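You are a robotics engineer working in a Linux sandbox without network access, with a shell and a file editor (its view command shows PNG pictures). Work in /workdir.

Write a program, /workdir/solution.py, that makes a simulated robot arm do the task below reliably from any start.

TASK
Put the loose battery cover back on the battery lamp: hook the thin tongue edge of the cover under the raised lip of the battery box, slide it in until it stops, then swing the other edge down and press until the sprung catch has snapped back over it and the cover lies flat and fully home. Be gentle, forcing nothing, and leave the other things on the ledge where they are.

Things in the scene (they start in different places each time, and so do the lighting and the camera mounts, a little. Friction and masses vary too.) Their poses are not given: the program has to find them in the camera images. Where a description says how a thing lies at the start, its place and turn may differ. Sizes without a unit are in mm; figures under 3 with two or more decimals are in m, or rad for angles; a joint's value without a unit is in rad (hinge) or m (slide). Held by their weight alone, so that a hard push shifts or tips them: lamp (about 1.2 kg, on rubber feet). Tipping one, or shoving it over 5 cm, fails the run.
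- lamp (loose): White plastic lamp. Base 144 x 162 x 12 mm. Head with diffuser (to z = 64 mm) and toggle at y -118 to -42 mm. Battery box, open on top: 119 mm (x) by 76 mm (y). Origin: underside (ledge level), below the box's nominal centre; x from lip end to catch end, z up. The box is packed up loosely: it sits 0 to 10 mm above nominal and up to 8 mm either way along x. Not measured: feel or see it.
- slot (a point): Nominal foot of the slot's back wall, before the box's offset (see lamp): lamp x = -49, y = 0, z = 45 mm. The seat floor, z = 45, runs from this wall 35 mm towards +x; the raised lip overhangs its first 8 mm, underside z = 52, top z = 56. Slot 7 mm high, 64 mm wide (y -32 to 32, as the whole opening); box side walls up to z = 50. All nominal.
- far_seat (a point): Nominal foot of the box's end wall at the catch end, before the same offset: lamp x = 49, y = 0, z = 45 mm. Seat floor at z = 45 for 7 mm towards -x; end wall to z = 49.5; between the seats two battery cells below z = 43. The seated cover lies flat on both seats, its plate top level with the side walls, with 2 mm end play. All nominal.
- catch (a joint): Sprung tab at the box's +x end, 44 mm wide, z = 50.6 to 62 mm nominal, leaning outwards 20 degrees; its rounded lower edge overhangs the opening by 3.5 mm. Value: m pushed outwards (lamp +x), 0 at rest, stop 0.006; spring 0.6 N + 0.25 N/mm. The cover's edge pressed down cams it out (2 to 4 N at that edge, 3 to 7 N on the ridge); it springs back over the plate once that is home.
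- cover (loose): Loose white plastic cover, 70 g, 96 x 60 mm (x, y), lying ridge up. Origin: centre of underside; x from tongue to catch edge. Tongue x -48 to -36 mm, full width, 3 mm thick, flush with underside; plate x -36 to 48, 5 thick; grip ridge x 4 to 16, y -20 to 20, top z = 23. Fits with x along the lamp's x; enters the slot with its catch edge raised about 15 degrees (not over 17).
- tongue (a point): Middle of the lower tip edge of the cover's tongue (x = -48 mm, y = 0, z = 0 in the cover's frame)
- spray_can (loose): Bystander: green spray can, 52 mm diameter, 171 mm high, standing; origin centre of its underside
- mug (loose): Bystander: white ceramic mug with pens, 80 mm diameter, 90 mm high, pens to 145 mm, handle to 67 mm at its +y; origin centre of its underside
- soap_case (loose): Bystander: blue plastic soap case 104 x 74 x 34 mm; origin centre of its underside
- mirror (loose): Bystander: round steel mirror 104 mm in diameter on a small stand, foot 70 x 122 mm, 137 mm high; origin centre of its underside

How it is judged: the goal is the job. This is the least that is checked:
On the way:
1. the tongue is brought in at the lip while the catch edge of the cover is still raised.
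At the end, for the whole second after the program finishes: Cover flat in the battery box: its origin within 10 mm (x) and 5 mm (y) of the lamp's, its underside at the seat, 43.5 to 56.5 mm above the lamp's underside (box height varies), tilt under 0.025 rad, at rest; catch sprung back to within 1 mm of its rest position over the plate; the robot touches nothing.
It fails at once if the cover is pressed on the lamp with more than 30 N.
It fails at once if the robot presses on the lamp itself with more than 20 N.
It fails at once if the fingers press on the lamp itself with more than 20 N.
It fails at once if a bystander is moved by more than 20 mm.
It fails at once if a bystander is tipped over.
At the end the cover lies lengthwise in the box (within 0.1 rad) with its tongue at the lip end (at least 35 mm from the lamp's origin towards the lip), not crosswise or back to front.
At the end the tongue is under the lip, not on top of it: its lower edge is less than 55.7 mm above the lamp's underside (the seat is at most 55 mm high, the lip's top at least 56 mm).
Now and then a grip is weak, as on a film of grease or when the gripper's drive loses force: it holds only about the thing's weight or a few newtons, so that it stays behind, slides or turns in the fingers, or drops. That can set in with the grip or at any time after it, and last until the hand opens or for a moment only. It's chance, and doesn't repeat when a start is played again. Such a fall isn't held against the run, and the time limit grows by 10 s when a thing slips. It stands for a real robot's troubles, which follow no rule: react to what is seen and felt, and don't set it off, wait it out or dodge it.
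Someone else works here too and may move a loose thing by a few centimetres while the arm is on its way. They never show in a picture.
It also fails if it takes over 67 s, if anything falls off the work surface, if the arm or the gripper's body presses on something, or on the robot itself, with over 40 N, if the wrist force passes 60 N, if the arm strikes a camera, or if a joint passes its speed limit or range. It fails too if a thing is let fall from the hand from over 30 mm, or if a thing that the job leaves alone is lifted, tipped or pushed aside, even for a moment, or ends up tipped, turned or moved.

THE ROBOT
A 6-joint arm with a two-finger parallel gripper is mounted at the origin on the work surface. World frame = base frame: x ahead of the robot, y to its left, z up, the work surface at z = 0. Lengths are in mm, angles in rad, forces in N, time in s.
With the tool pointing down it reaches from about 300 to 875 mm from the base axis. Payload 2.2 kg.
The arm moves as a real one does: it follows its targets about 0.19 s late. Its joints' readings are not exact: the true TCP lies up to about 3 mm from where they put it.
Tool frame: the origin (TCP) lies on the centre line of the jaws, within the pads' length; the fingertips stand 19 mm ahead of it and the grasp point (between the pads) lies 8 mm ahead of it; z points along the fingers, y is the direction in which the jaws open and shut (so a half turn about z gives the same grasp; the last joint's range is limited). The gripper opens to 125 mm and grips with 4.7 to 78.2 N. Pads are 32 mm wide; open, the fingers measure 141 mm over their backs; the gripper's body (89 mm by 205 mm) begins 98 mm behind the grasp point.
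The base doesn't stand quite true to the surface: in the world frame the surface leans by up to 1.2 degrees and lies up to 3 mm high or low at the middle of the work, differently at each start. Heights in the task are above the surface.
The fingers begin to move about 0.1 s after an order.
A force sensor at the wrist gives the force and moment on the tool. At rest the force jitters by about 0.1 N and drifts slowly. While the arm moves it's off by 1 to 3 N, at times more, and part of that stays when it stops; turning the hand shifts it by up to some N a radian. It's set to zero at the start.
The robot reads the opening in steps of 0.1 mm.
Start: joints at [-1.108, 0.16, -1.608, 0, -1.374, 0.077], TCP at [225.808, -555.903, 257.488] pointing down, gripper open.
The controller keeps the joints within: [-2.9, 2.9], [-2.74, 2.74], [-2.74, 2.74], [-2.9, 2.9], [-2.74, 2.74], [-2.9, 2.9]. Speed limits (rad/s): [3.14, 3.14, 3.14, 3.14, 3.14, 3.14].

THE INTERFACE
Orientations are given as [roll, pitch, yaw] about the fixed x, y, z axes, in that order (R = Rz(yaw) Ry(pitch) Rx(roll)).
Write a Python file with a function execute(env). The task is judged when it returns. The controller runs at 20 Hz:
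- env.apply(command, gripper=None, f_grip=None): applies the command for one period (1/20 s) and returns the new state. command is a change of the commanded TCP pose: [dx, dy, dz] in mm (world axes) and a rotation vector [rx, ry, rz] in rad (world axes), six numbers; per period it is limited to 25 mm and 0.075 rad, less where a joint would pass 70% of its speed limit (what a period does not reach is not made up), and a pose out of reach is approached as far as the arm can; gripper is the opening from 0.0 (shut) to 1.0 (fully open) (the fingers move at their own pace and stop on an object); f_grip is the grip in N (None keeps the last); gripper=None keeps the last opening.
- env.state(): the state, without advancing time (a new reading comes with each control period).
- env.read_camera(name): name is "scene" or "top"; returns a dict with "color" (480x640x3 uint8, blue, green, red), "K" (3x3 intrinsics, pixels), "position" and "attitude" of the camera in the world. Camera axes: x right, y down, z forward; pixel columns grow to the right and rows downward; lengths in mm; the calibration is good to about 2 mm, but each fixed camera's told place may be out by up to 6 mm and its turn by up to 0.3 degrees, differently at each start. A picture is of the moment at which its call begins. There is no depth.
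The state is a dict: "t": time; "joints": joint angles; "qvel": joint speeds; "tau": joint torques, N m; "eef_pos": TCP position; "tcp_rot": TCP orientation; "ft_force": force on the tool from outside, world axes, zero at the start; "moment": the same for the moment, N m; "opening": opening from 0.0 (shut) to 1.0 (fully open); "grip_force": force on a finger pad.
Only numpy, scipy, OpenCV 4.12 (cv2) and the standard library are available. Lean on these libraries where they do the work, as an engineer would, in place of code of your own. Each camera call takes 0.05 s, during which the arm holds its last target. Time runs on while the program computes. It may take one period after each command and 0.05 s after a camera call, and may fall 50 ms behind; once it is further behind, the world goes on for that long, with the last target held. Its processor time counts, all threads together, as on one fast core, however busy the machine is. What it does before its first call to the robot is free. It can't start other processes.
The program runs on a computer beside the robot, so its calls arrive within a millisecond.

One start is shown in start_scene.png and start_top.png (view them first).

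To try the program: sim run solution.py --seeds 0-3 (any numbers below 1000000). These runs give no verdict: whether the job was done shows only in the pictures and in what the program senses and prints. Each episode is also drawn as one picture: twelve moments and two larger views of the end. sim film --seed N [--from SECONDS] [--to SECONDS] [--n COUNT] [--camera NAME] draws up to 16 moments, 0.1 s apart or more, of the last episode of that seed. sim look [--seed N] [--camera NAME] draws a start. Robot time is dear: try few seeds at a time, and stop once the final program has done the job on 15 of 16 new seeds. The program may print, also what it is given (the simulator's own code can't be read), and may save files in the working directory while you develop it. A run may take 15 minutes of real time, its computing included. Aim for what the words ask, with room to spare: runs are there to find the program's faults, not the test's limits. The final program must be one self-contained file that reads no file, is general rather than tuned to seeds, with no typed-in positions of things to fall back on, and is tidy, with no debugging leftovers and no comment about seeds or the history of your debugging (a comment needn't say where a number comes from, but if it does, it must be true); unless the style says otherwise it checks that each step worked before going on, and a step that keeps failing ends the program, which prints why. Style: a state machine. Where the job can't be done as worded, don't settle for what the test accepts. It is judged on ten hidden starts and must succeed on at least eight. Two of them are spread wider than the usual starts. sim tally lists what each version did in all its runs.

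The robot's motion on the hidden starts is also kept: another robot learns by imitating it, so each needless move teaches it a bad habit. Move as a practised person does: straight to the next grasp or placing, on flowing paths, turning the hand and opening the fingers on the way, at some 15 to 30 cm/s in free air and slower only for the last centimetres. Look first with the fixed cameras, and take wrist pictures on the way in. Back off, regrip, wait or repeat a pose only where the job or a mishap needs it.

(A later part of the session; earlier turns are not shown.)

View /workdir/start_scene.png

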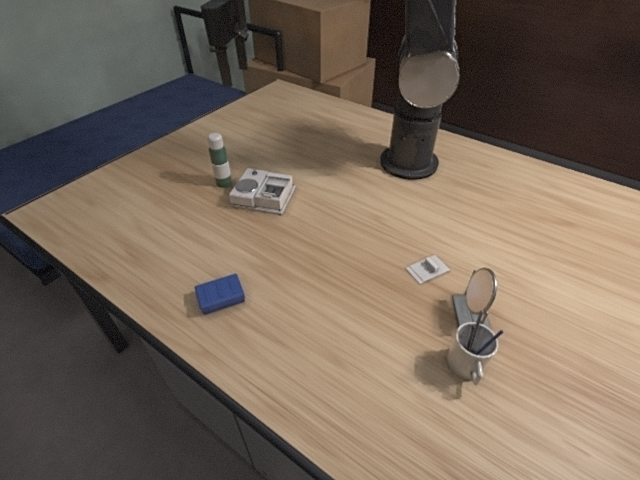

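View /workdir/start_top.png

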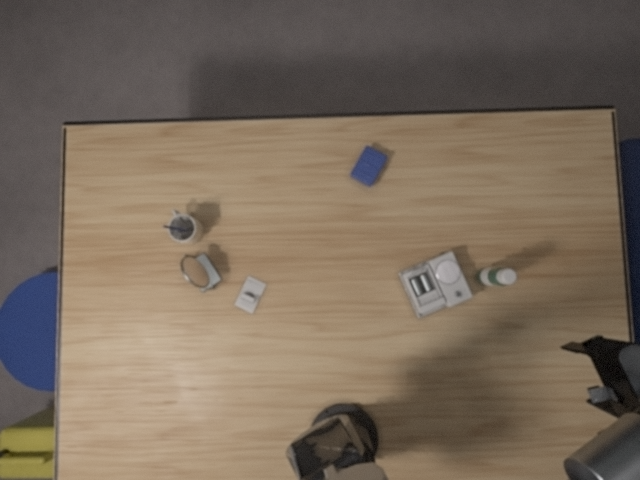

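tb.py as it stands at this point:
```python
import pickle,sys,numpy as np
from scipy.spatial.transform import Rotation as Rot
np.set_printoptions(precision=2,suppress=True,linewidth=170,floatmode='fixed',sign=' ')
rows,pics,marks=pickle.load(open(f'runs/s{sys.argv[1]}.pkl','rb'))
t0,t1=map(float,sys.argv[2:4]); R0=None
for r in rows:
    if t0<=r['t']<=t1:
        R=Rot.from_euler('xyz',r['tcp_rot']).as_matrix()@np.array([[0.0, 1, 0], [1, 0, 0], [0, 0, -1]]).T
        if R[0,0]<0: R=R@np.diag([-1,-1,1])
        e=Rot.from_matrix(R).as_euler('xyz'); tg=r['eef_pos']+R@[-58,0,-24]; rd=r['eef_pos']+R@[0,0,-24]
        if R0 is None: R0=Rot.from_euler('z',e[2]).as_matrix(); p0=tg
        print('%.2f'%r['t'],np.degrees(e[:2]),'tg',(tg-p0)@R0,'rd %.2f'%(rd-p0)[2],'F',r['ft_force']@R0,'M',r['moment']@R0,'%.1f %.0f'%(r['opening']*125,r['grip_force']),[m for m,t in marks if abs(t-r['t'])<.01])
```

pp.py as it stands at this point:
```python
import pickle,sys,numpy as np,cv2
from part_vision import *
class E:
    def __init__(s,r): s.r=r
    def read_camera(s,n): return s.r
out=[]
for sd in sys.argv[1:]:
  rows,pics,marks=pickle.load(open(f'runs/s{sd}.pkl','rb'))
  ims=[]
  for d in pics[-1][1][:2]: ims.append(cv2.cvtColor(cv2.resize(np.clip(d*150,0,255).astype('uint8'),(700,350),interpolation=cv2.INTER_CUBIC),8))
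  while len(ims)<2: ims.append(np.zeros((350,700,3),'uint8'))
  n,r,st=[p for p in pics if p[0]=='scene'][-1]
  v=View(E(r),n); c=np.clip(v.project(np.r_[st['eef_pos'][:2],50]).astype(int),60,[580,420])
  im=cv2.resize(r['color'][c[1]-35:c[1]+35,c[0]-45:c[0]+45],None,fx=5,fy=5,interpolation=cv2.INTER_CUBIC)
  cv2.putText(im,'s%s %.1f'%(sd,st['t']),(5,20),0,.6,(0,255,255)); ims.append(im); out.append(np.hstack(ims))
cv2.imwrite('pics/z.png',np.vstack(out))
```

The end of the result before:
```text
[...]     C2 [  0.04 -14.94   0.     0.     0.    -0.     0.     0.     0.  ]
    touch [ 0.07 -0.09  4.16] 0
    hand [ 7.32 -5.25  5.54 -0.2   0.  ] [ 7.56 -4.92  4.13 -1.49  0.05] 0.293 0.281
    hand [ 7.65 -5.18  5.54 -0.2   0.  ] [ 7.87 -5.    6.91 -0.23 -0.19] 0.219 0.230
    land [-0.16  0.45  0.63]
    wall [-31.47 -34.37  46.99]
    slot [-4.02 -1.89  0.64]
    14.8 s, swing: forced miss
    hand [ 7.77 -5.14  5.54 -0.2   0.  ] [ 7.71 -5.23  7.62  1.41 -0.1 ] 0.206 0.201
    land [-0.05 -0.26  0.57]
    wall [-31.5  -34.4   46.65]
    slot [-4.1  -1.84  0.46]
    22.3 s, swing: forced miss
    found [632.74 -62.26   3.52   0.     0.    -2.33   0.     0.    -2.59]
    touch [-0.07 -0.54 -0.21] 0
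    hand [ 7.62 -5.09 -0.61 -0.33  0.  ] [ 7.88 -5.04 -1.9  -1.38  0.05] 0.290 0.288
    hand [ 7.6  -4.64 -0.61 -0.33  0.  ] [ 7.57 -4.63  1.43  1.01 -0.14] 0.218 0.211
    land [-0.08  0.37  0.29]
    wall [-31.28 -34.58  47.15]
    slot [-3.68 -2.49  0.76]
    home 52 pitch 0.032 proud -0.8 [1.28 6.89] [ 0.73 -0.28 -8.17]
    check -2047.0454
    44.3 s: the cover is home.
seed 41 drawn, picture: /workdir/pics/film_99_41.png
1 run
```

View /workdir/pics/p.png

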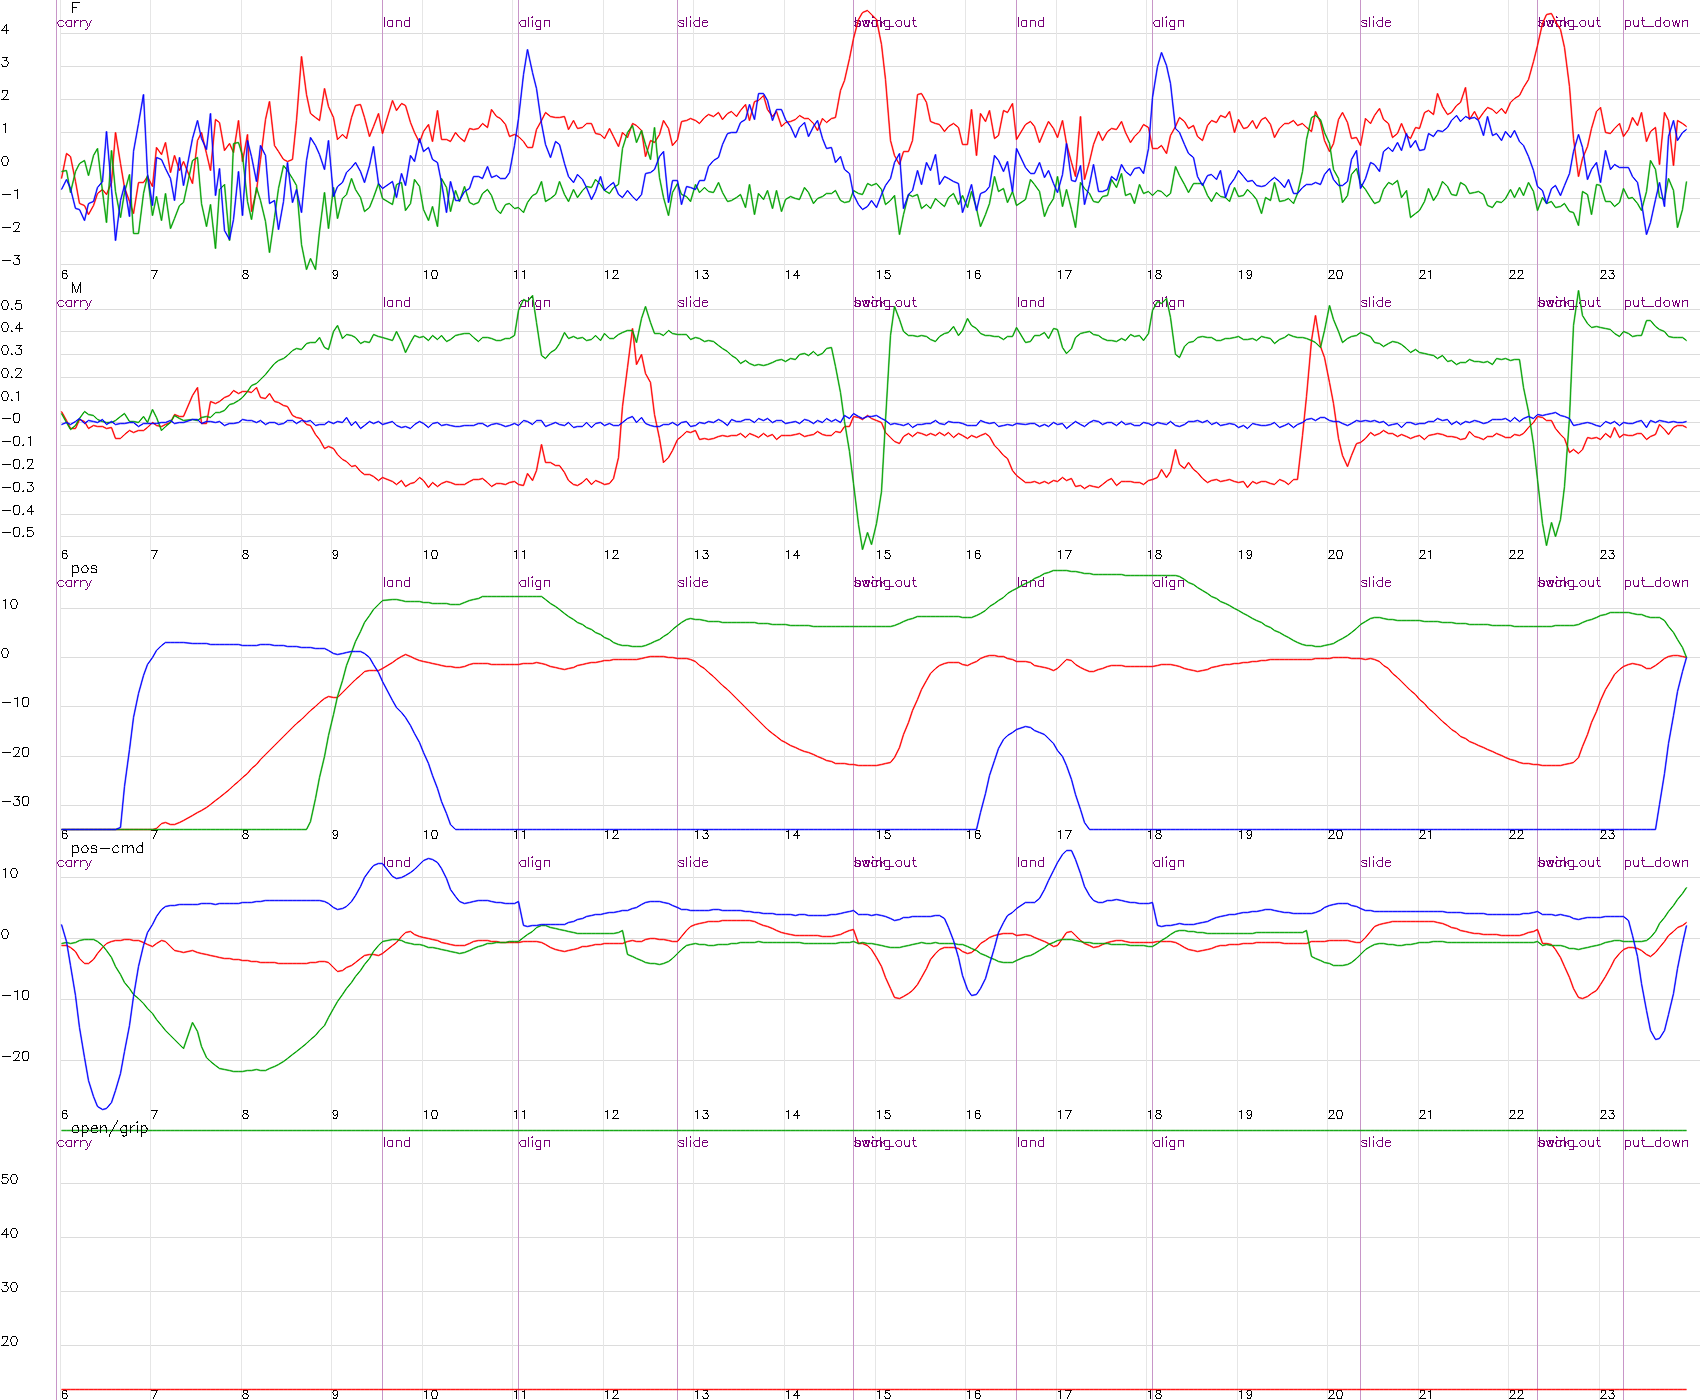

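```bash
cd /workdir && python3 tb.py 105 12.6 17 | cut -c1-150; python3 pp.py 105 107 41
```

View /workdir/pics/z.png

```text
12.62 [ -0.02 -14.50] tg [ 0.00  0.00  0.00] rd 14.52 F [-0.02 -0.74  1.44] M [-0.02  0.28  0.03] 11.7 60 []
12.68 [ -0.02 -14.50] tg [-0.86  0.05 -0.03] rd 14.49 F [ 0.52 -0.57  1.43] M [-0.05  0.29  0.04] 11.7 60 []
12.72 [ -0.01 -14.52] tg [-1.61  0.16 -0.05] rd 14.49 F [ 0.35 -0.22  2.03] M [-0.05  0.26  0.02] 11.7 60 []
12.78 [  0.00 -14.52] tg [-2.40  0.24 -0.07] rd 14.48 F [ 0.54 -0.40  2.37] M [-0.05  0.23  0.02] 11.7 60 []
12.82 [  0.01 -14.53] tg [-3.13  0.29 -0.08] rd 14.46 F [ 0.53 -0.77  2.50] M [-0.02  0.23  0.03] 11.7 60 []
12.88 [  0.01 -14.53] tg [-3.82  0.33 -0.10] rd 14.45 F [ 0.75 -0.43  2.53] M [-0.04  0.22  0.03] 11.7 60 []
12.93 [  0.01 -14.53] tg [-4.45  0.36 -0.10] rd 14.45 F [ 1.08 -0.69  2.85] M [-0.06  0.22  0.03] 11.7 60 []
12.97 [  0.02 -14.53] tg [-5.02  0.40 -0.11] rd 14.44 F [ 0.43 -0.43  2.54] M [-0.05  0.22  0.03] 11.7 60 []
13.03 [  0.02 -14.53] tg [-5.50  0.44 -0.09] rd 14.46 F [ 0.58 -0.66  2.41] M [-0.05  0.22  0.03] 11.7 60 []
13.07 [  0.03 -14.53] tg [-5.94  0.47 -0.08] rd 14.47 F [ 0.66 -0.57  2.09] M [-0.04  0.23  0.02] 11.7 60 []
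13.12 [  0.03 -14.53] tg [-6.36  0.51 -0.06] rd 14.48 F [ 0.69 -0.64  2.12] M [-0.04  0.24  0.03] 11.7 60 []
13.18 [  0.04 -14.53] tg [-6.76  0.54 -0.06] rd 14.49 F [ 0.26 -0.42  2.34] M [-0.04  0.24  0.02] 11.7 60 []
13.22 [  0.04 -14.53] tg [-7.12  0.58 -0.03] rd 14.52 F [ 0.68 -0.45  2.07] M [-0.05  0.25  0.02] 11.7 60 []
13.28 [  0.05 -14.53] tg [-7.49  0.62 -0.00] rd 14.55 F [ 0.86 -0.43  2.09] M [-0.06  0.26  0.03] 11.7 60 []
13.32 [  0.05 -14.53] tg [-7.85  0.66  0.01] rd 14.56 F [ 0.83 -0.69  1.62] M [-0.05  0.28  0.02] 11.7 60 []
13.38 [  0.05 -14.53] tg [-8.22  0.70  0.03] rd 14.58 F [ 0.38 -0.76  1.55] M [-0.04  0.27  0.01] 11.7 60 []
13.43 [  0.05 -14.52] tg [-8.62  0.71  0.07] rd 14.61 F [ 0.34 -0.40  1.79] M [-0.02  0.30  0.02] 11.7 60 []
13.47 [  0.04 -14.50] tg [-9.10  0.64  0.08] rd 14.61 F [ 0.01 -0.51  1.58] M [-0.00  0.26  0.04] 11.7 60 []
13.53 [  0.04 -14.53] tg [-9.23  0.69  0.16] rd 14.72 F [ 1.40 -0.44  0.76] M [ 0.02  0.05  0.05] 11.7 60 []
13.57 [  0.05 -14.56] tg [-9.31  0.72  0.27] rd 14.85 F [ 2.17 -0.38  0.31] M [-0.00 -0.16  0.06] 11.7 60 ['swing']
13.62 [  0.05 -14.59] tg [-9.39  0.75  0.35] rd 14.97 F [ 3.14 -0.53 -0.26] M [-0.02 -0.39  0.07] 11.7 60 []
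13.68 [  0.05 -14.60] tg [-9.45  0.79  0.45] rd 15.07 F [ 3.56 -0.58 -0.89] M [-0.02 -0.55  0.07] 11.7 60 []
13.72 [  0.02 -14.57] tg [-9.51  0.67  0.41] rd 15.00 F [ 4.59 -0.59 -0.66] M [ 0.13 -0.72  0.05] 11.7 60 []
13.78 [ -0.02 -14.43] tg [-9.64  0.79  0.37] rd 14.82 F [ 5.38 -0.27 -1.20] M [-0.08 -1.02  0.04] 11.7 60 []
13.82 [ -0.04 -14.15] tg [-9.63  0.78  0.38] rd 14.55 F [ 5.50 -1.14 -1.22] M [-0.10 -0.99  0.02] 11.7 60 []
13.88 [ -0.05 -13.76] tg [-9.60  0.82  0.32] rd 14.11 F [ 4.48 -1.03 -0.54] M [-0.15 -0.89  0.02] 11.7 60 []
13.93 [ -0.05 -13.29] tg [-9.55  0.82  0.23] rd 13.57 F [ 3.83 -0.62  0.61] M [-0.11 -0.65  0.05] 11.7 60 []
13.97 [ -0.05 -12.80] tg [-9.50  0.80  0.09] rd 12.94 F [ 3.19 -0.85  0.91] M [-0.09 -0.41  0.05] 11.7 60 []
14.03 [ -0.05 -12.30] tg [-9.43  0.74 -0.06] rd 12.30 F [ 2.28 -1.00  2.24] M [-0.06 -0.20  0.05] 11.7 60 []
14.07 [ -0.05 -11.81] tg [-9.37  0.71 -0.15] rd 11.72 F [ 1.28 -0.71  2.50] M [-0.02 -0.02  0.05] 11.7 60 []
14.12 [ -0.05 -11.30] tg [-9.32  0.66 -0.21] rd 11.15 F [ 0.87 -0.90  2.68] M [ 0.00  0.15  0.04] 11.7 60 []
14.18 [ -0.05 -10.79] tg [-9.27  0.62 -0.25] rd 10.61 F [ 0.53 -0.58  3.72] M [ 0.00  0.31  0.04] 11.7 60 []
14.22 [ -0.05 -10.30] tg [-9.23  0.59 -0.27] rd 10.10 F [-0.37  0.23  4.06] M [ 0.05  0.41  0.03] 11.7 60 []
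14.28 [-0.05 -9.80] tg [-9.20  0.57 -0.26] rd 9.61 F [-0.27  0.10  4.01] M [ 0.06  0.47  0.02] 11.7 60 []
14.32 [-0.05 -9.31] tg [-9.16  0.52 -0.25] rd 9.13 F [-0.14 -0.37  3.55] M [ 0.09  0.54  0.03] 11.7 60 []
14.38 [-0.05 -8.82] tg [-9.13  0.51 -0.22] rd 8.67 F [-0.66 -0.11  3.63] M [ 0.09  0.56  0.00] 11.7 60 []
14.43 [-0.05 -8.32] tg [-9.11  0.50 -0.16] rd 8.23 F [-0.11  0.21  3.15] M [ 0.10  0.54  0.02] 11.7 60 []
14.47 [-0.05 -7.82] tg [-9.08  0.49 -0.08] rd 7.81 F [-0.21 -0.23  2.89] M [ 0.07  0.54  0.01] 11.7 60 []
14.53 [-0.05 -7.30] tg [-9.06  0.50 -0.02] rd 7.35 F [-0.25 -0.28  2.22] M [ 0.11  0.49  0.01] 11.7 60 []
14.57 [-0.05 -6.76] tg [-9.04  0.50  0.07] rd 6.90 F [-0.50 -0.48  2.18] M [ 0.11  0.47  0.01] 11.7 60 []
14.62 [-0.05 -6.20] tg [-8.99  0.53  0.23] rd 6.50 F [-0.40 -0.10  1.82] M [ 0.11  0.46  0.02] 11.7 60 []
14.68 [-0.05 -5.65] tg [-8.98  0.54  0.30] rd 6.01 F [-0.81 -0.02  2.45] M [ 0.12  0.45  0.00] 11.7 60 []
14.72 [-0.06 -5.12] tg [-8.94  0.50  0.34] rd 5.52 F [-0.88  0.35  1.86] M [ 0.09  0.45  0.02] 11.7 60 []
14.78 [-0.06 -4.64] tg [-8.89  0.48  0.40] rd 5.09 F [-0.20  0.11  1.45] M [ 0.06  0.46  0.03] 11.7 60 []
14.82 [-0.06 -4.20] tg [-8.88  0.48  0.45] rd 4.70 F [ 0.03 -0.47  1.05] M [ 0.09  0.42  0.02] 11.7 60 []
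14.88 [-0.06 -3.82] tg [-8.89  0.51  0.50] rd 4.36 F [-0.10 -0.69  0.55] M [ 0.05  0.41  0.03] 11.7 60 []
14.93 [-0.06 -3.48] tg [-8.99  0.48  0.47] rd 3.99 F [-0.16 -0.64  0.47] M [ 0.02  0.39  0.06] 11.7 60 []
14.97 [-0.06 -3.18] tg [-9.09  0.48  0.52] rd 3.74 F [-0.33 -0.73  0.29] M [-0.01  0.38  0.07] 11.7 60 []
15.03 [-0.06 -2.92] tg [-9.17  0.55  0.62] rd 3.58 F [ 0.10 -0.41 -0.33] M [-0.02  0.37  0.05] 11.7 60 []
15.07 [-0.05 -2.69] tg [-9.23  0.65  0.73] rd 3.45 F [-0.39 -0.48 -0.47] M [-0.00  0.38  0.04] 11.7 60 []
15.12 [-0.04 -2.48] tg [-9.23  0.74  0.85] rd 3.36 F [-0.15 -0.58 -0.57] M [-0.02  0.36  0.04] 11.7 60 []
15.18 [-0.03 -2.28] tg [-9.16  0.85  1.01] rd 3.31 F [-0.23 -0.68 -0.14] M [-0.03  0.37  0.05] 11.7 60 []
15.22 [-0.03 -2.08] tg [-9.12  0.96  1.09] rd 3.20 F [-0.01 -0.48 -0.31] M [-0.03  0.37  0.08] 11.7 60 []
15.28 [-0.02 -1.89] tg [-9.09  1.06  1.15] rd 3.06 F [-0.01 -0.38  0.04] M [-0.03  0.36  0.05] 11.7 60 []
15.32 [-0.01 -1.69] tg [-9.06  1.13  1.19] rd 2.90 F [-0.25 -0.64  0.03] M [-0.01  0.36  0.06] 11.7 60 []
15.38 [-0.01 -1.49] tg [-9.05  1.17  1.21] rd 2.72 F [ 0.05 -0.50 -0.23] M [-0.02  0.35  0.05] 11.7 60 []
15.43 [-0.01 -1.29] tg [-9.05  1.17  1.22] rd 2.53 F [-0.19 -0.38 -0.29] M [-0.01  0.34  0.06] 11.7 60 []
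15.47 [-0.01 -1.09] tg [-9.05  1.18  1.23] rd 2.34 F [ 0.09 -0.80 -0.55] M [-0.02  0.33  0.06] 11.7 60 []
15.53 [-0.01 -0.89] tg [-9.06  1.19  1.25] rd 2.15 F [ 0.01 -0.90 -0.25] M [-0.02  0.32  0.08] 11.7 60 []
15.57 [-0.01 -0.70] tg [-9.06  1.20  1.25] rd 1.96 F [ 0.22 -1.02 -0.41] M [-0.04  0.32  0.10] 11.7 60 []
15.62 [-0.01 -0.50] tg [-9.07  1.21  1.26] rd 1.76 F [ 0.23 -0.72 -0.47] M [-0.05  0.31  0.07] 11.7 60 []
15.68 [-0.01 -0.29] tg [-9.10  1.21  1.26] rd 1.55 F [ 0.16 -0.72 -0.54] M [-0.06  0.31  0.07] 11.7 60 []
15.72 [-0.01 -0.09] tg [-9.15  1.21  1.24] rd 1.34 F [-0.24 -0.91 -0.92] M [-0.07  0.29  0.07] 11.7 60 []
15.78 [-0.01  0.11] tg [-9.21  1.20  1.20] rd 1.09 F [-0.12 -1.16 -0.89] M [-0.06  0.27  0.08] 11.7 60 []
15.82 [-0.01  0.31] tg [-9.24  1.19  1.17] rd 0.85 F [-0.06 -1.38 -1.19] M [-0.07  0.24  0.07] 11.7 60 []
15.88 [-0.01  0.48] tg [-8.98  1.22  1.16] rd 0.68 F [ 0.74 -0.87 -0.99] M [-0.09  0.06  0.07] 11.7 60 []
15.93 [-0.00  0.64] tg [-8.62  1.24  1.40] rd 0.75 F [ 1.18 -1.04 -0.82] M [-0.12  0.02  0.05] 11.7 60 []
15.97 [-0.00  0.83] tg [-8.57  1.26  1.50] rd 0.66 F [ 0.90 -0.84 -0.83] M [-0.15 -0.00  0.08] 11.7 60 []
16.02 [-0.01  1.03] tg [-8.53  1.23  1.56] rd 0.52 F [ 1.47 -1.27  0.50] M [-0.22 -0.04  0.10] 11.7 60 []
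16.07 [-0.01  1.22] tg [-8.48  1.23  1.79] rd 0.55 F [ 1.27 -1.61  1.32] M [-0.26 -0.03  0.10] 11.7 60 []
16.12 [-0.02  1.42] tg [-8.41  1.21  1.94] rd 0.51 F [ 0.87 -1.64  2.56] M [-0.35 -0.03  0.11] 11.7 60 []
16.18 [-0.02  1.62] tg [-8.35  1.20  2.15] rd 0.52 F [ 0.61 -1.64  3.82] M [-0.42 -0.03  0.10] 11.7 60 []
16.23 [-0.02  1.81] tg [-8.28  1.20  2.34] rd 0.50 F [ 0.18 -2.02  5.28] M [-0.50 -0.02  0.09] 11.7 60 []
16.27 [-0.02  2.00] tg [-8.19  1.20  2.53] rd 0.50 F [ 0.11 -1.77  6.14] M [-0.54  0.01  0.12] 11.7 60 []
16.32 [-0.02  2.20] tg [-8.12  1.19  2.72] rd 0.50 F [-0.07 -1.72  7.48] M [-0.56  0.03  0.10] 11.7 60 []
16.38 [-0.02  2.39] tg [-8.05  1.19  2.95] rd 0.52 F [-0.43 -1.87  8.24] M [-0.59  0.09  0.11] 11.7 60 []
16.43 [-0.02  2.59] tg [-7.98  1.19  3.17] rd 0.55 F [-0.73 -1.69  9.84] M [-0.59  0.13  0.10] 11.7 60 []
16.48 [-0.02  2.78] tg [-7.91  1.19  3.39] rd 0.58 F [-0.84 -2.02 10.66] M [-0.62  0.19  0.10] 11.7 60 []
16.52 [-0.02  2.95] tg [-7.84  1.18  3.58] rd 0.59 F [-1.16 -1.66 11.91] M [-0.62  0.25  0.10] 11.7 60 ['release']
16.57 [-0.02  3.10] tg [-7.79  1.18  3.74] rd 0.61 F [-0.88 -1.75 12.38] M [-0.61  0.28  0.12] 11.7 60 []
16.62 [-0.02  3.22] tg [-7.80  1.18  3.98] rd 0.72 F [-1.14 -1.81 11.48] M [-0.58  0.27  0.11] 11.7 60 []
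16.68 [-0.02  3.34] tg [-7.88  1.20  4.44] rd 1.06 F [-1.09 -1.54  8.83] M [-0.53  0.33  0.11] 11.7 60 []
16.73 [-0.02  3.42] tg [-7.94  1.21  4.76] rd 1.30 F [-0.73 -1.45  7.09] M [-0.49  0.29  0.10] 11.7 60 []
16.77 [-0.02  3.47] tg [-7.99  1.21  4.95] rd 1.43 F [-0.21 -1.17  6.01] M [-0.43  0.26  0.11] 11.7 60 []
16.82 [ 0.06  3.46] tg [-7.78  1.82  4.63] rd 1.13 F [ 2.46 -0.12 -0.25] M [ 0.04 -0.16  0.07] 17.7 0 []
16.88 [ 0.01  3.60] tg [-8.77  1.46  4.81] rd 1.17 F [ 1.72 -0.50 -0.98] M [ 0.02 -0.06  0.07] 25.5 0 []
16.93 [-0.06  3.73] tg [-9.60  0.93  6.18] rd 2.41 F [ 1.34 -0.34 -1.40] M [ 0.02 -0.06  0.06] 28.5 0 []
16.98 [-0.08  3.79] tg [-9.96  0.73  9.20] rd 5.37 F [ 1.05 -0.29 -0.99] M [ 0.01 -0.03  0.07] 29.5 0 []
```

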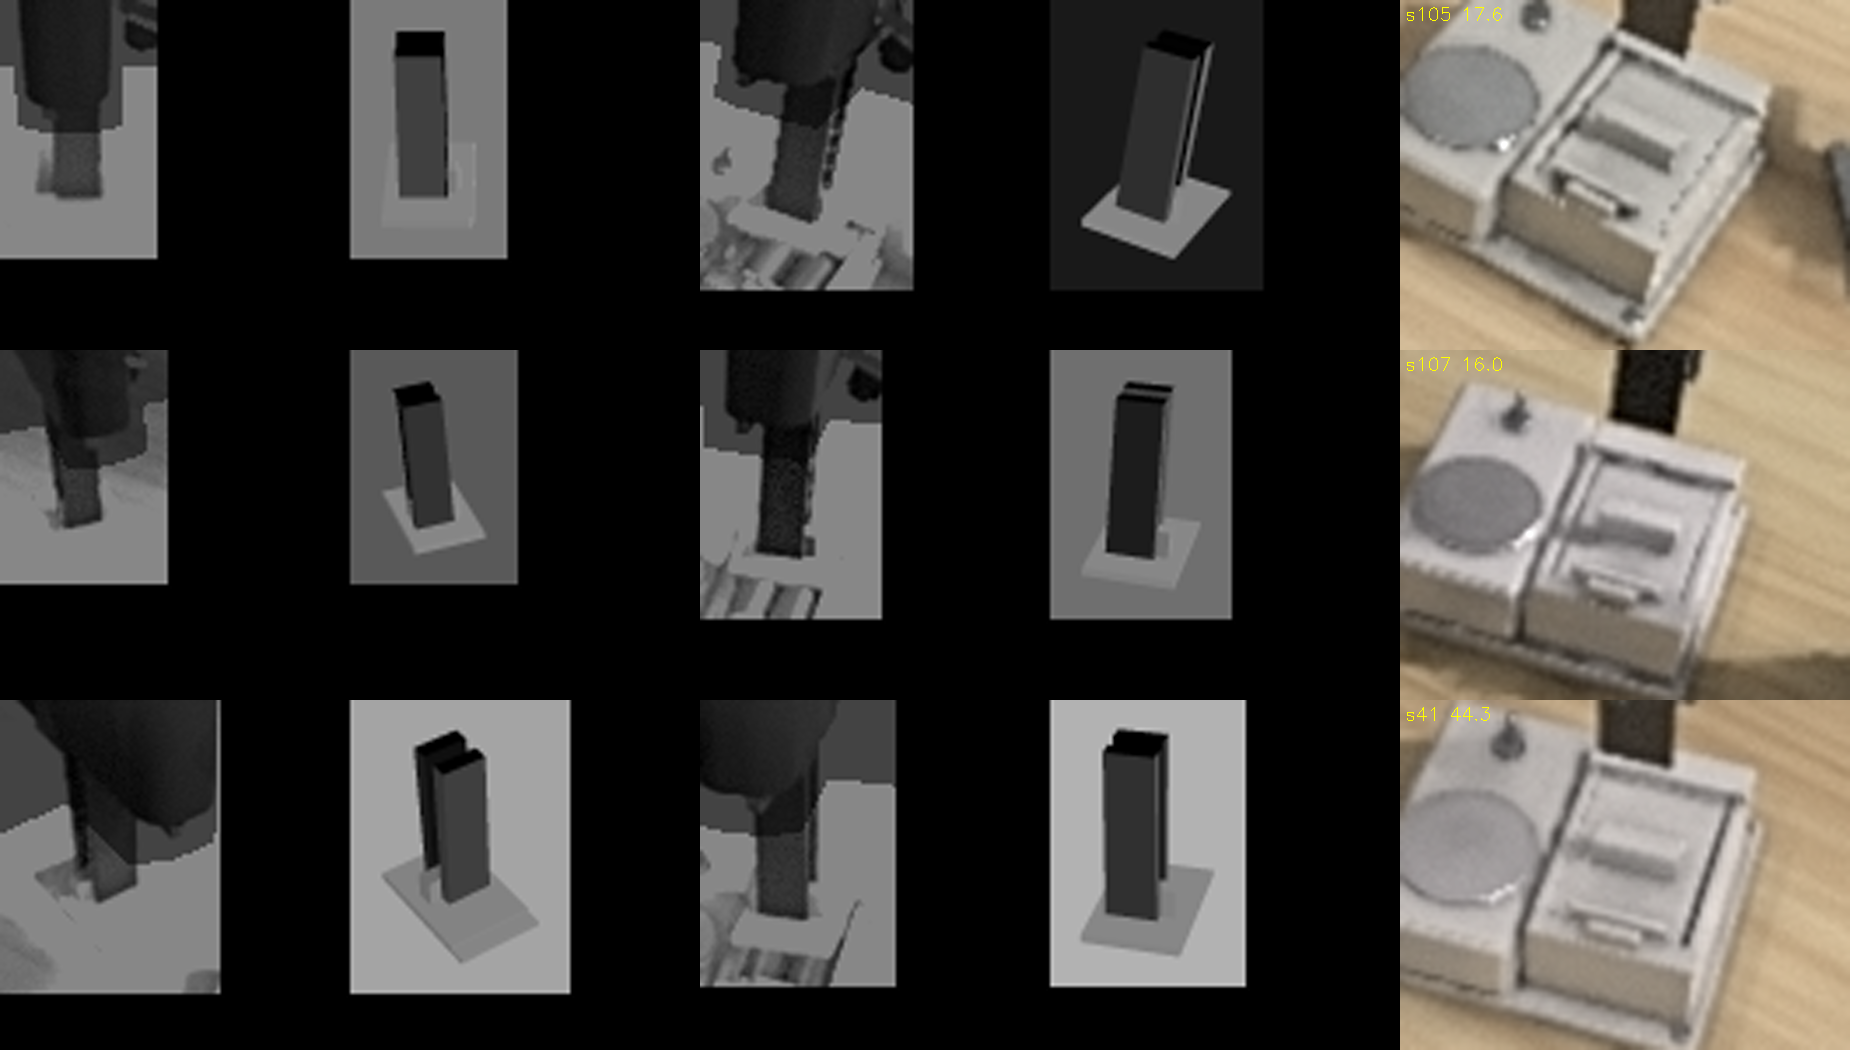

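```bash
cd /workdir && python3 -c "t=open('part_vision.py').read()+open('part_ctrl.py').read(); open('solution.py','w').write(''.join(l for l in t.splitlines(True) if '#DEV' not in l))" && awk 'length>120' solution.py; grep -nE "DBG|LOG|seed" solution.py; python3 -m pyflakes solution.py 2>&1 | head; sim run solution.py --seeds 300-307
```

```text
seed 300: ran (21.07 s, 0.53 s of it while the program computed)
  peaks (forces smoothed over 0.04 s; joint_speed as a share of its limit): {'wrist_N': 10.95, 'joint_speed': 0.54}; upsets: ['cover was moved 15 mm at 4.2 s']
  printed:
    19.7 s: the cover is home.
seed 301: ran (19.84 s, 0.44 s of it while the program computed)
  peaks (forces smoothed over 0.04 s; joint_speed as a share of its limit): {'wrist_N': 10.38, 'joint_speed': 0.24}; upsets: ['cover was moved 23 mm at 3.5 s']
  printed:
    18.5 s: the cover is home.
seed 302: ran (21.55 s, 1.25 s of it while the program computed)
  peaks (forces smoothed over 0.04 s; joint_speed as a share of its limit): {'wrist_N': 9.97, 'joint_speed': 0.2}; upsets: ['cover was moved 35 mm at 5.1 s']
  printed:
    20.2 s: the cover is home.
seed 303: ran (21.84 s, 0.69 s of it while the program computed)
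  peaks (forces smoothed over 0.04 s; joint_speed as a share of its limit): {'wrist_N': 10.99, 'joint_speed': 0.5}
  printed:
    20.5 s: the cover is home.
seed 304: ran (19.52 s, 0.72 s of it while the program computed)
  peaks (forces smoothed over 0.04 s; joint_speed as a share of its limit): {'wrist_N': 10.6, 'joint_speed': 0.3}
  printed:
    18.2 s: the cover is home.
seed 305: ran (20.7 s, 0.55 s of it while the program computed)
  peaks (forces smoothed over 0.04 s; joint_speed as a share of its limit): {'wrist_N': 9.94, 'joint_speed': 0.54}; upsets: ['cover was moved 32 mm at 3.4 s']
  printed:
    19.4 s: the cover is home.
seed 306: ran (20.98 s, 0.63 s of it while the program computed)
  peaks (forces smoothed over 0.04 s; joint_speed as a share of its limit): {'wrist_N': 12.61, 'joint_speed': 0.29}; upsets: ['cover was moved 31 mm at 3.7 s']
  printed:
    19.6 s: the cover is home.
seed 307: ran (18.08 s, 0.63 s of it while the program computed)
  peaks (forces smoothed over 0.04 s; joint_speed as a share of its limit): {'wrist_N': 10.17, 'joint_speed': 0.47}
  printed:
    16.7 s: the cover is home.
seed 300 drawn, picture: /workdir/pics/film_107_300.png
seed 301 drawn, picture: /workdir/pics/film_107_301.png
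seed 302 drawn, picture: /workdir/pics/film_107_302.png
seed 303 drawn, picture: /workdir/pics/film_107_303.png
seed 304 drawn, picture: /workdir/pics/film_107_304.png
seed 305 drawn, picture: /workdir/pics/film_107_305.png
seed 306 drawn, picture: /workdir/pics/film_107_306.png
seed 307 drawn, picture: /workdir/pics/film_107_307.png
8 run
```

```bash
cd /workdir && sim run solution.py --seeds 308-315; cat > ends.py <<'E'
import cv2,glob,sys,numpy as np
out=[]
for s in sys.argv[1:]:
    f=max(glob.glob(f'pics/film_*_{s}.png'),key=lambda x:int(x.split('_')[1])); im=cv2.imread(f)[675:,600:]
    b,g,r=cv2.split(im.astype(np.float32)); w=((b/(r+1)>.88)&(b/(r+1)<1.1)&(g>130)).astype(np.float32); w[:130]=0
    x,y=cv2.minMaxLoc(cv2.blur(w,(55,45)))[3]
    c=cv2.resize(cv2.getRectSubPix(im,(96,80),(x+3,y)),None,fx=4.5,fy=4.5,interpolation=cv2.INTER_CUBIC); cv2.putText(c,s,(5,22),0,.7,(0,0,255),2); out.append(c)
cv2.imwrite('pics/z.png',np.vstack([np.hstack(out[i:i+4]) for i in range(0,len(out),4)]))
E
python3 ends.py $(seq 300 315)
```

View /workdir/pics/z.png

```text
seed 308: ran (19.57 s, 0.47 s of it while the program computed)
  peaks (forces smoothed over 0.04 s; joint_speed as a share of its limit): {'wrist_N': 9.64, 'joint_speed': 0.4}; upsets: ['cover was moved 21 mm at 4.2 s']
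  printed:
    18.2 s: the cover is home.
seed 309: ran (19.6 s, 0.6 s of it while the program computed)
  peaks (forces smoothed over 0.04 s; joint_speed as a share of its limit): {'wrist_N': 7.79, 'joint_speed': 0.47}
  printed:
    18.2 s: the cover is home.
seed 310: ran (21.57 s, 0.82 s of it while the program computed)
  peaks (forces smoothed over 0.04 s; joint_speed as a share of its limit): {'wrist_N': 11.22, 'joint_speed': 0.33}
  printed:
    20.2 s: the cover is home.
seed 311: ran (19.81 s, 0.86 s of it while the program computed)
  peaks (forces smoothed over 0.04 s; joint_speed as a share of its limit): {'wrist_N': 9.4, 'joint_speed': 0.35}
  printed:
    18.5 s: the cover is home.
seed 312: ran (17.56 s, 0.76 s of it while the program computed)
  peaks (forces smoothed over 0.04 s; joint_speed as a share of its limit): {'wrist_N': 11.89, 'joint_speed': 0.19}; upsets: ['cover was moved 31 mm at 2.7 s']
  printed:
    16.2 s: the cover is home.
seed 313: ran (18.95 s, 0.85 s of it while the program computed)
  peaks (forces smoothed over 0.04 s; joint_speed as a share of its limit): {'wrist_N': 9.03, 'joint_speed': 0.35}; upsets: ['cover was moved 16 mm at 2.8 s']
  printed:
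    17.6 s: the cover is home.
seed 314: ran (17.74 s, 0.54 s of it while the program computed)
  peaks (forces smoothed over 0.04 s; joint_speed as a share of its limit): {'wrist_N': 10.45, 'joint_speed': 0.68}; upsets: ['cover was moved 18 mm at 3.7 s']
  printed:
    16.4 s: the cover is home.
seed 315: ran (19.65 s, 0.65 s of it while the program computed)
  peaks (forces smoothed over 0.04 s; joint_speed as a share of its limit): {'wrist_N': 9.81, 'joint_speed': 0.37}
  printed:
    18.3 s: the cover is home.
seed 308 drawn, picture: /workdir/pics/film_115_308.png
seed 309 drawn, picture: /workdir/pics/film_115_309.png
seed 310 drawn, picture: /workdir/pics/film_115_310.png
seed 311 drawn, picture: /workdir/pics/film_115_311.png
seed 312 drawn, picture: /workdir/pics/film_115_312.png
seed 313 drawn, picture: /workdir/pics/film_115_313.png
seed 314 drawn, picture: /workdir/pics/film_115_314.png
seed 315 drawn, picture: /workdir/pics/film_115_315.png
8 run
```

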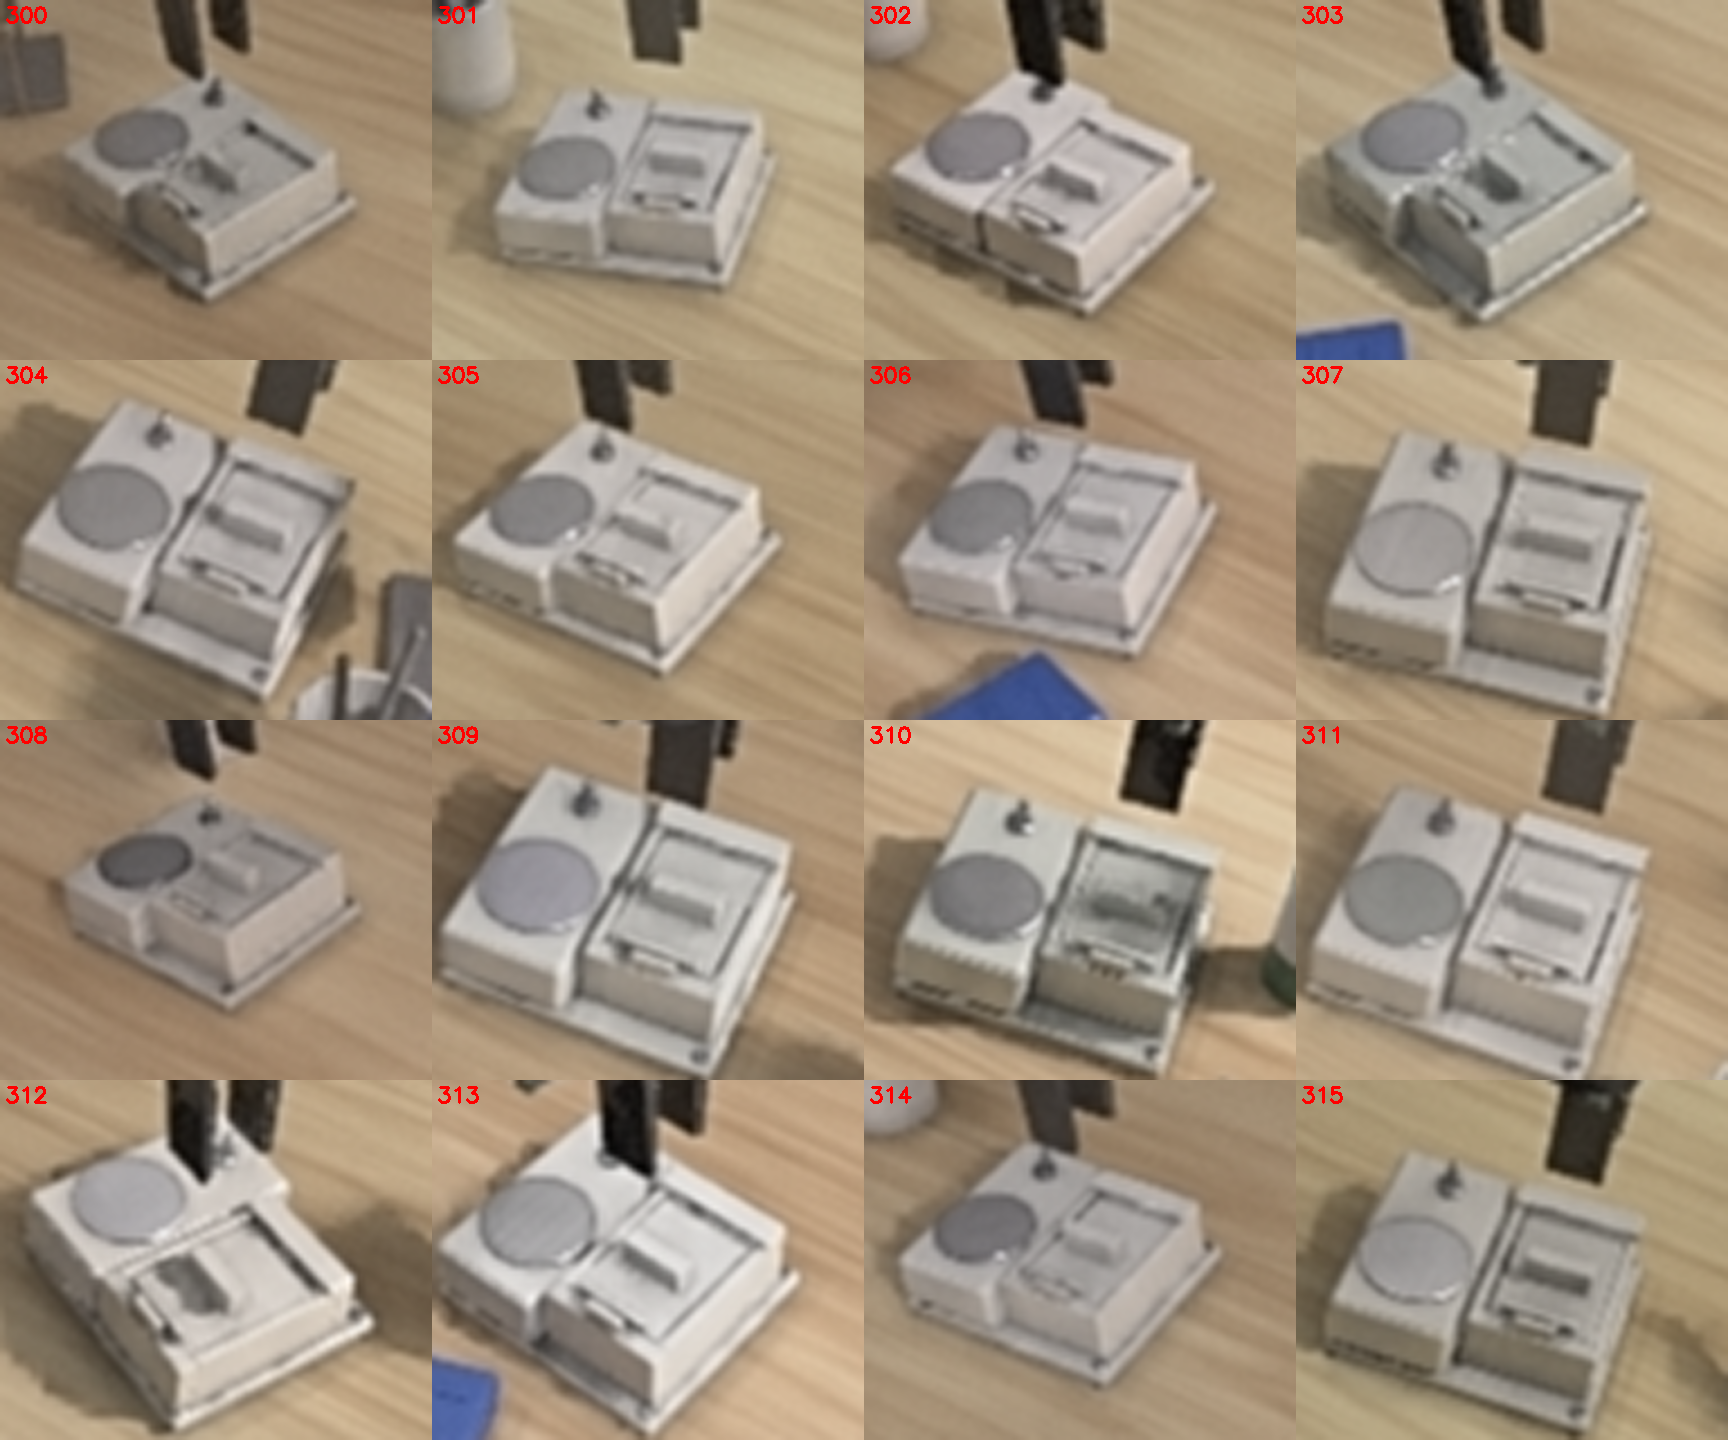

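```bash
cd /workdir && sim tally | tail -25; wc -l solution.py; grep -nE "^(import|from)|open\(" solution.py; grep -n "print" solution.py
```

View /workdir/pics/film_107_304.png

```text
versions 1-10: 48 runs
version 11, dev.py: 1 runs, on seeds 33; peak wrist force 10 N, highest fall 0 mm, largest shift of a thing to be left alone 0 mm
version 12, dev.py: 1 runs, on seeds 34; peak wrist force 12 N, highest fall 0 mm, largest shift of a thing to be left alone 0 mm
version 13, dev.py: 1 runs, on seeds 35; peak wrist force 14 N, highest fall 0 mm, largest shift of a thing to be left alone 0 mm
version 14, dev.py: 1 runs, on seeds 36; peak wrist force 12 N, highest fall 77 mm, largest shift of a thing to be left alone 0 mm
version 15, dev.py: 1 runs, on seeds 37; peak wrist force 9 N, highest fall 0 mm, largest shift of a thing to be left alone 0 mm
version 16, dev.py: 3 runs, on seeds 38-40; peak wrist force 11 N, highest fall 0 mm, largest shift of a thing to be left alone 0 mm
version 17, solution.py: 8 runs, on seeds 100-107; peak wrist force 14 N, highest fall 0 mm, largest shift of a thing to be left alone 0 mm
version 18, dev.py: 2 runs, on seeds 105,107; peak wrist force 17 N, highest fall 3 mm, largest shift of a thing to be left alone 0 mm
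version 19, dump.py: 30 runs, on seeds 200-229; peak wrist force 1 N, highest fall 0 mm, largest shift of a thing to be left alone 0 mm
version 20, dev.py: 2 runs, on seeds 105,107; peak wrist force 13 N, highest fall 0 mm, largest shift of a thing to be left alone 0 mm
version 21, dev.py: 1 runs, on seeds 41; peak wrist force 10 N, highest fall 0 mm, largest shift of a thing to be left alone 0 mm
version 22, solution.py as it stands: 16 runs, on seeds 300-315; peak wrist force 13 N, highest fall 0 mm, largest shift of a thing to be left alone 0 mm
1131 solution.py
6:import cv2
7:import numpy as np
8:from scipy.spatial.transform import Rotation
95:def footprint_template(x, y):
99:cover_template.reach, lamp_template.reach, footprint_template.reach = 76, 136, 60
442:        _, xy, _ = match_plan(top.plan(gain, lamp[2] + 30, corner, (111, 111)), footprint_template, yaws)
445:        score, xy, yaw = match_plan(top.plan(gain, z + 4, corner, (111, 111)), footprint_template, yaws)
664:                print(f"{self.arm.state['t']:.1f} s, {state.__name__}: {setback}")
667:                    print("Stopped: the cover is not on.")
669:        print(f"{self.arm.state['t']:.1f} s: the cover is home.")
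```

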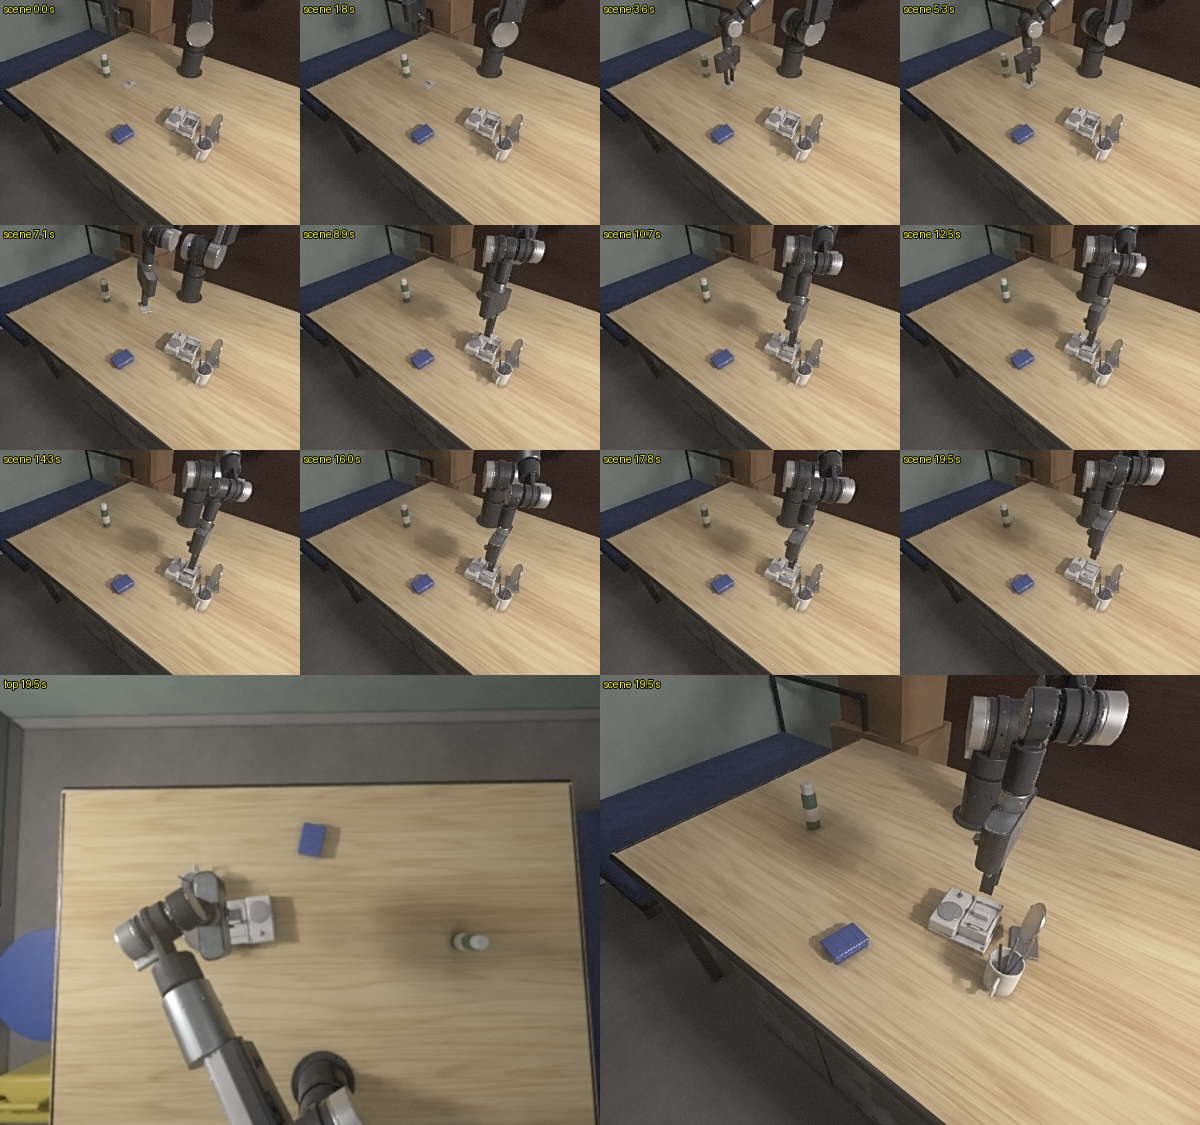

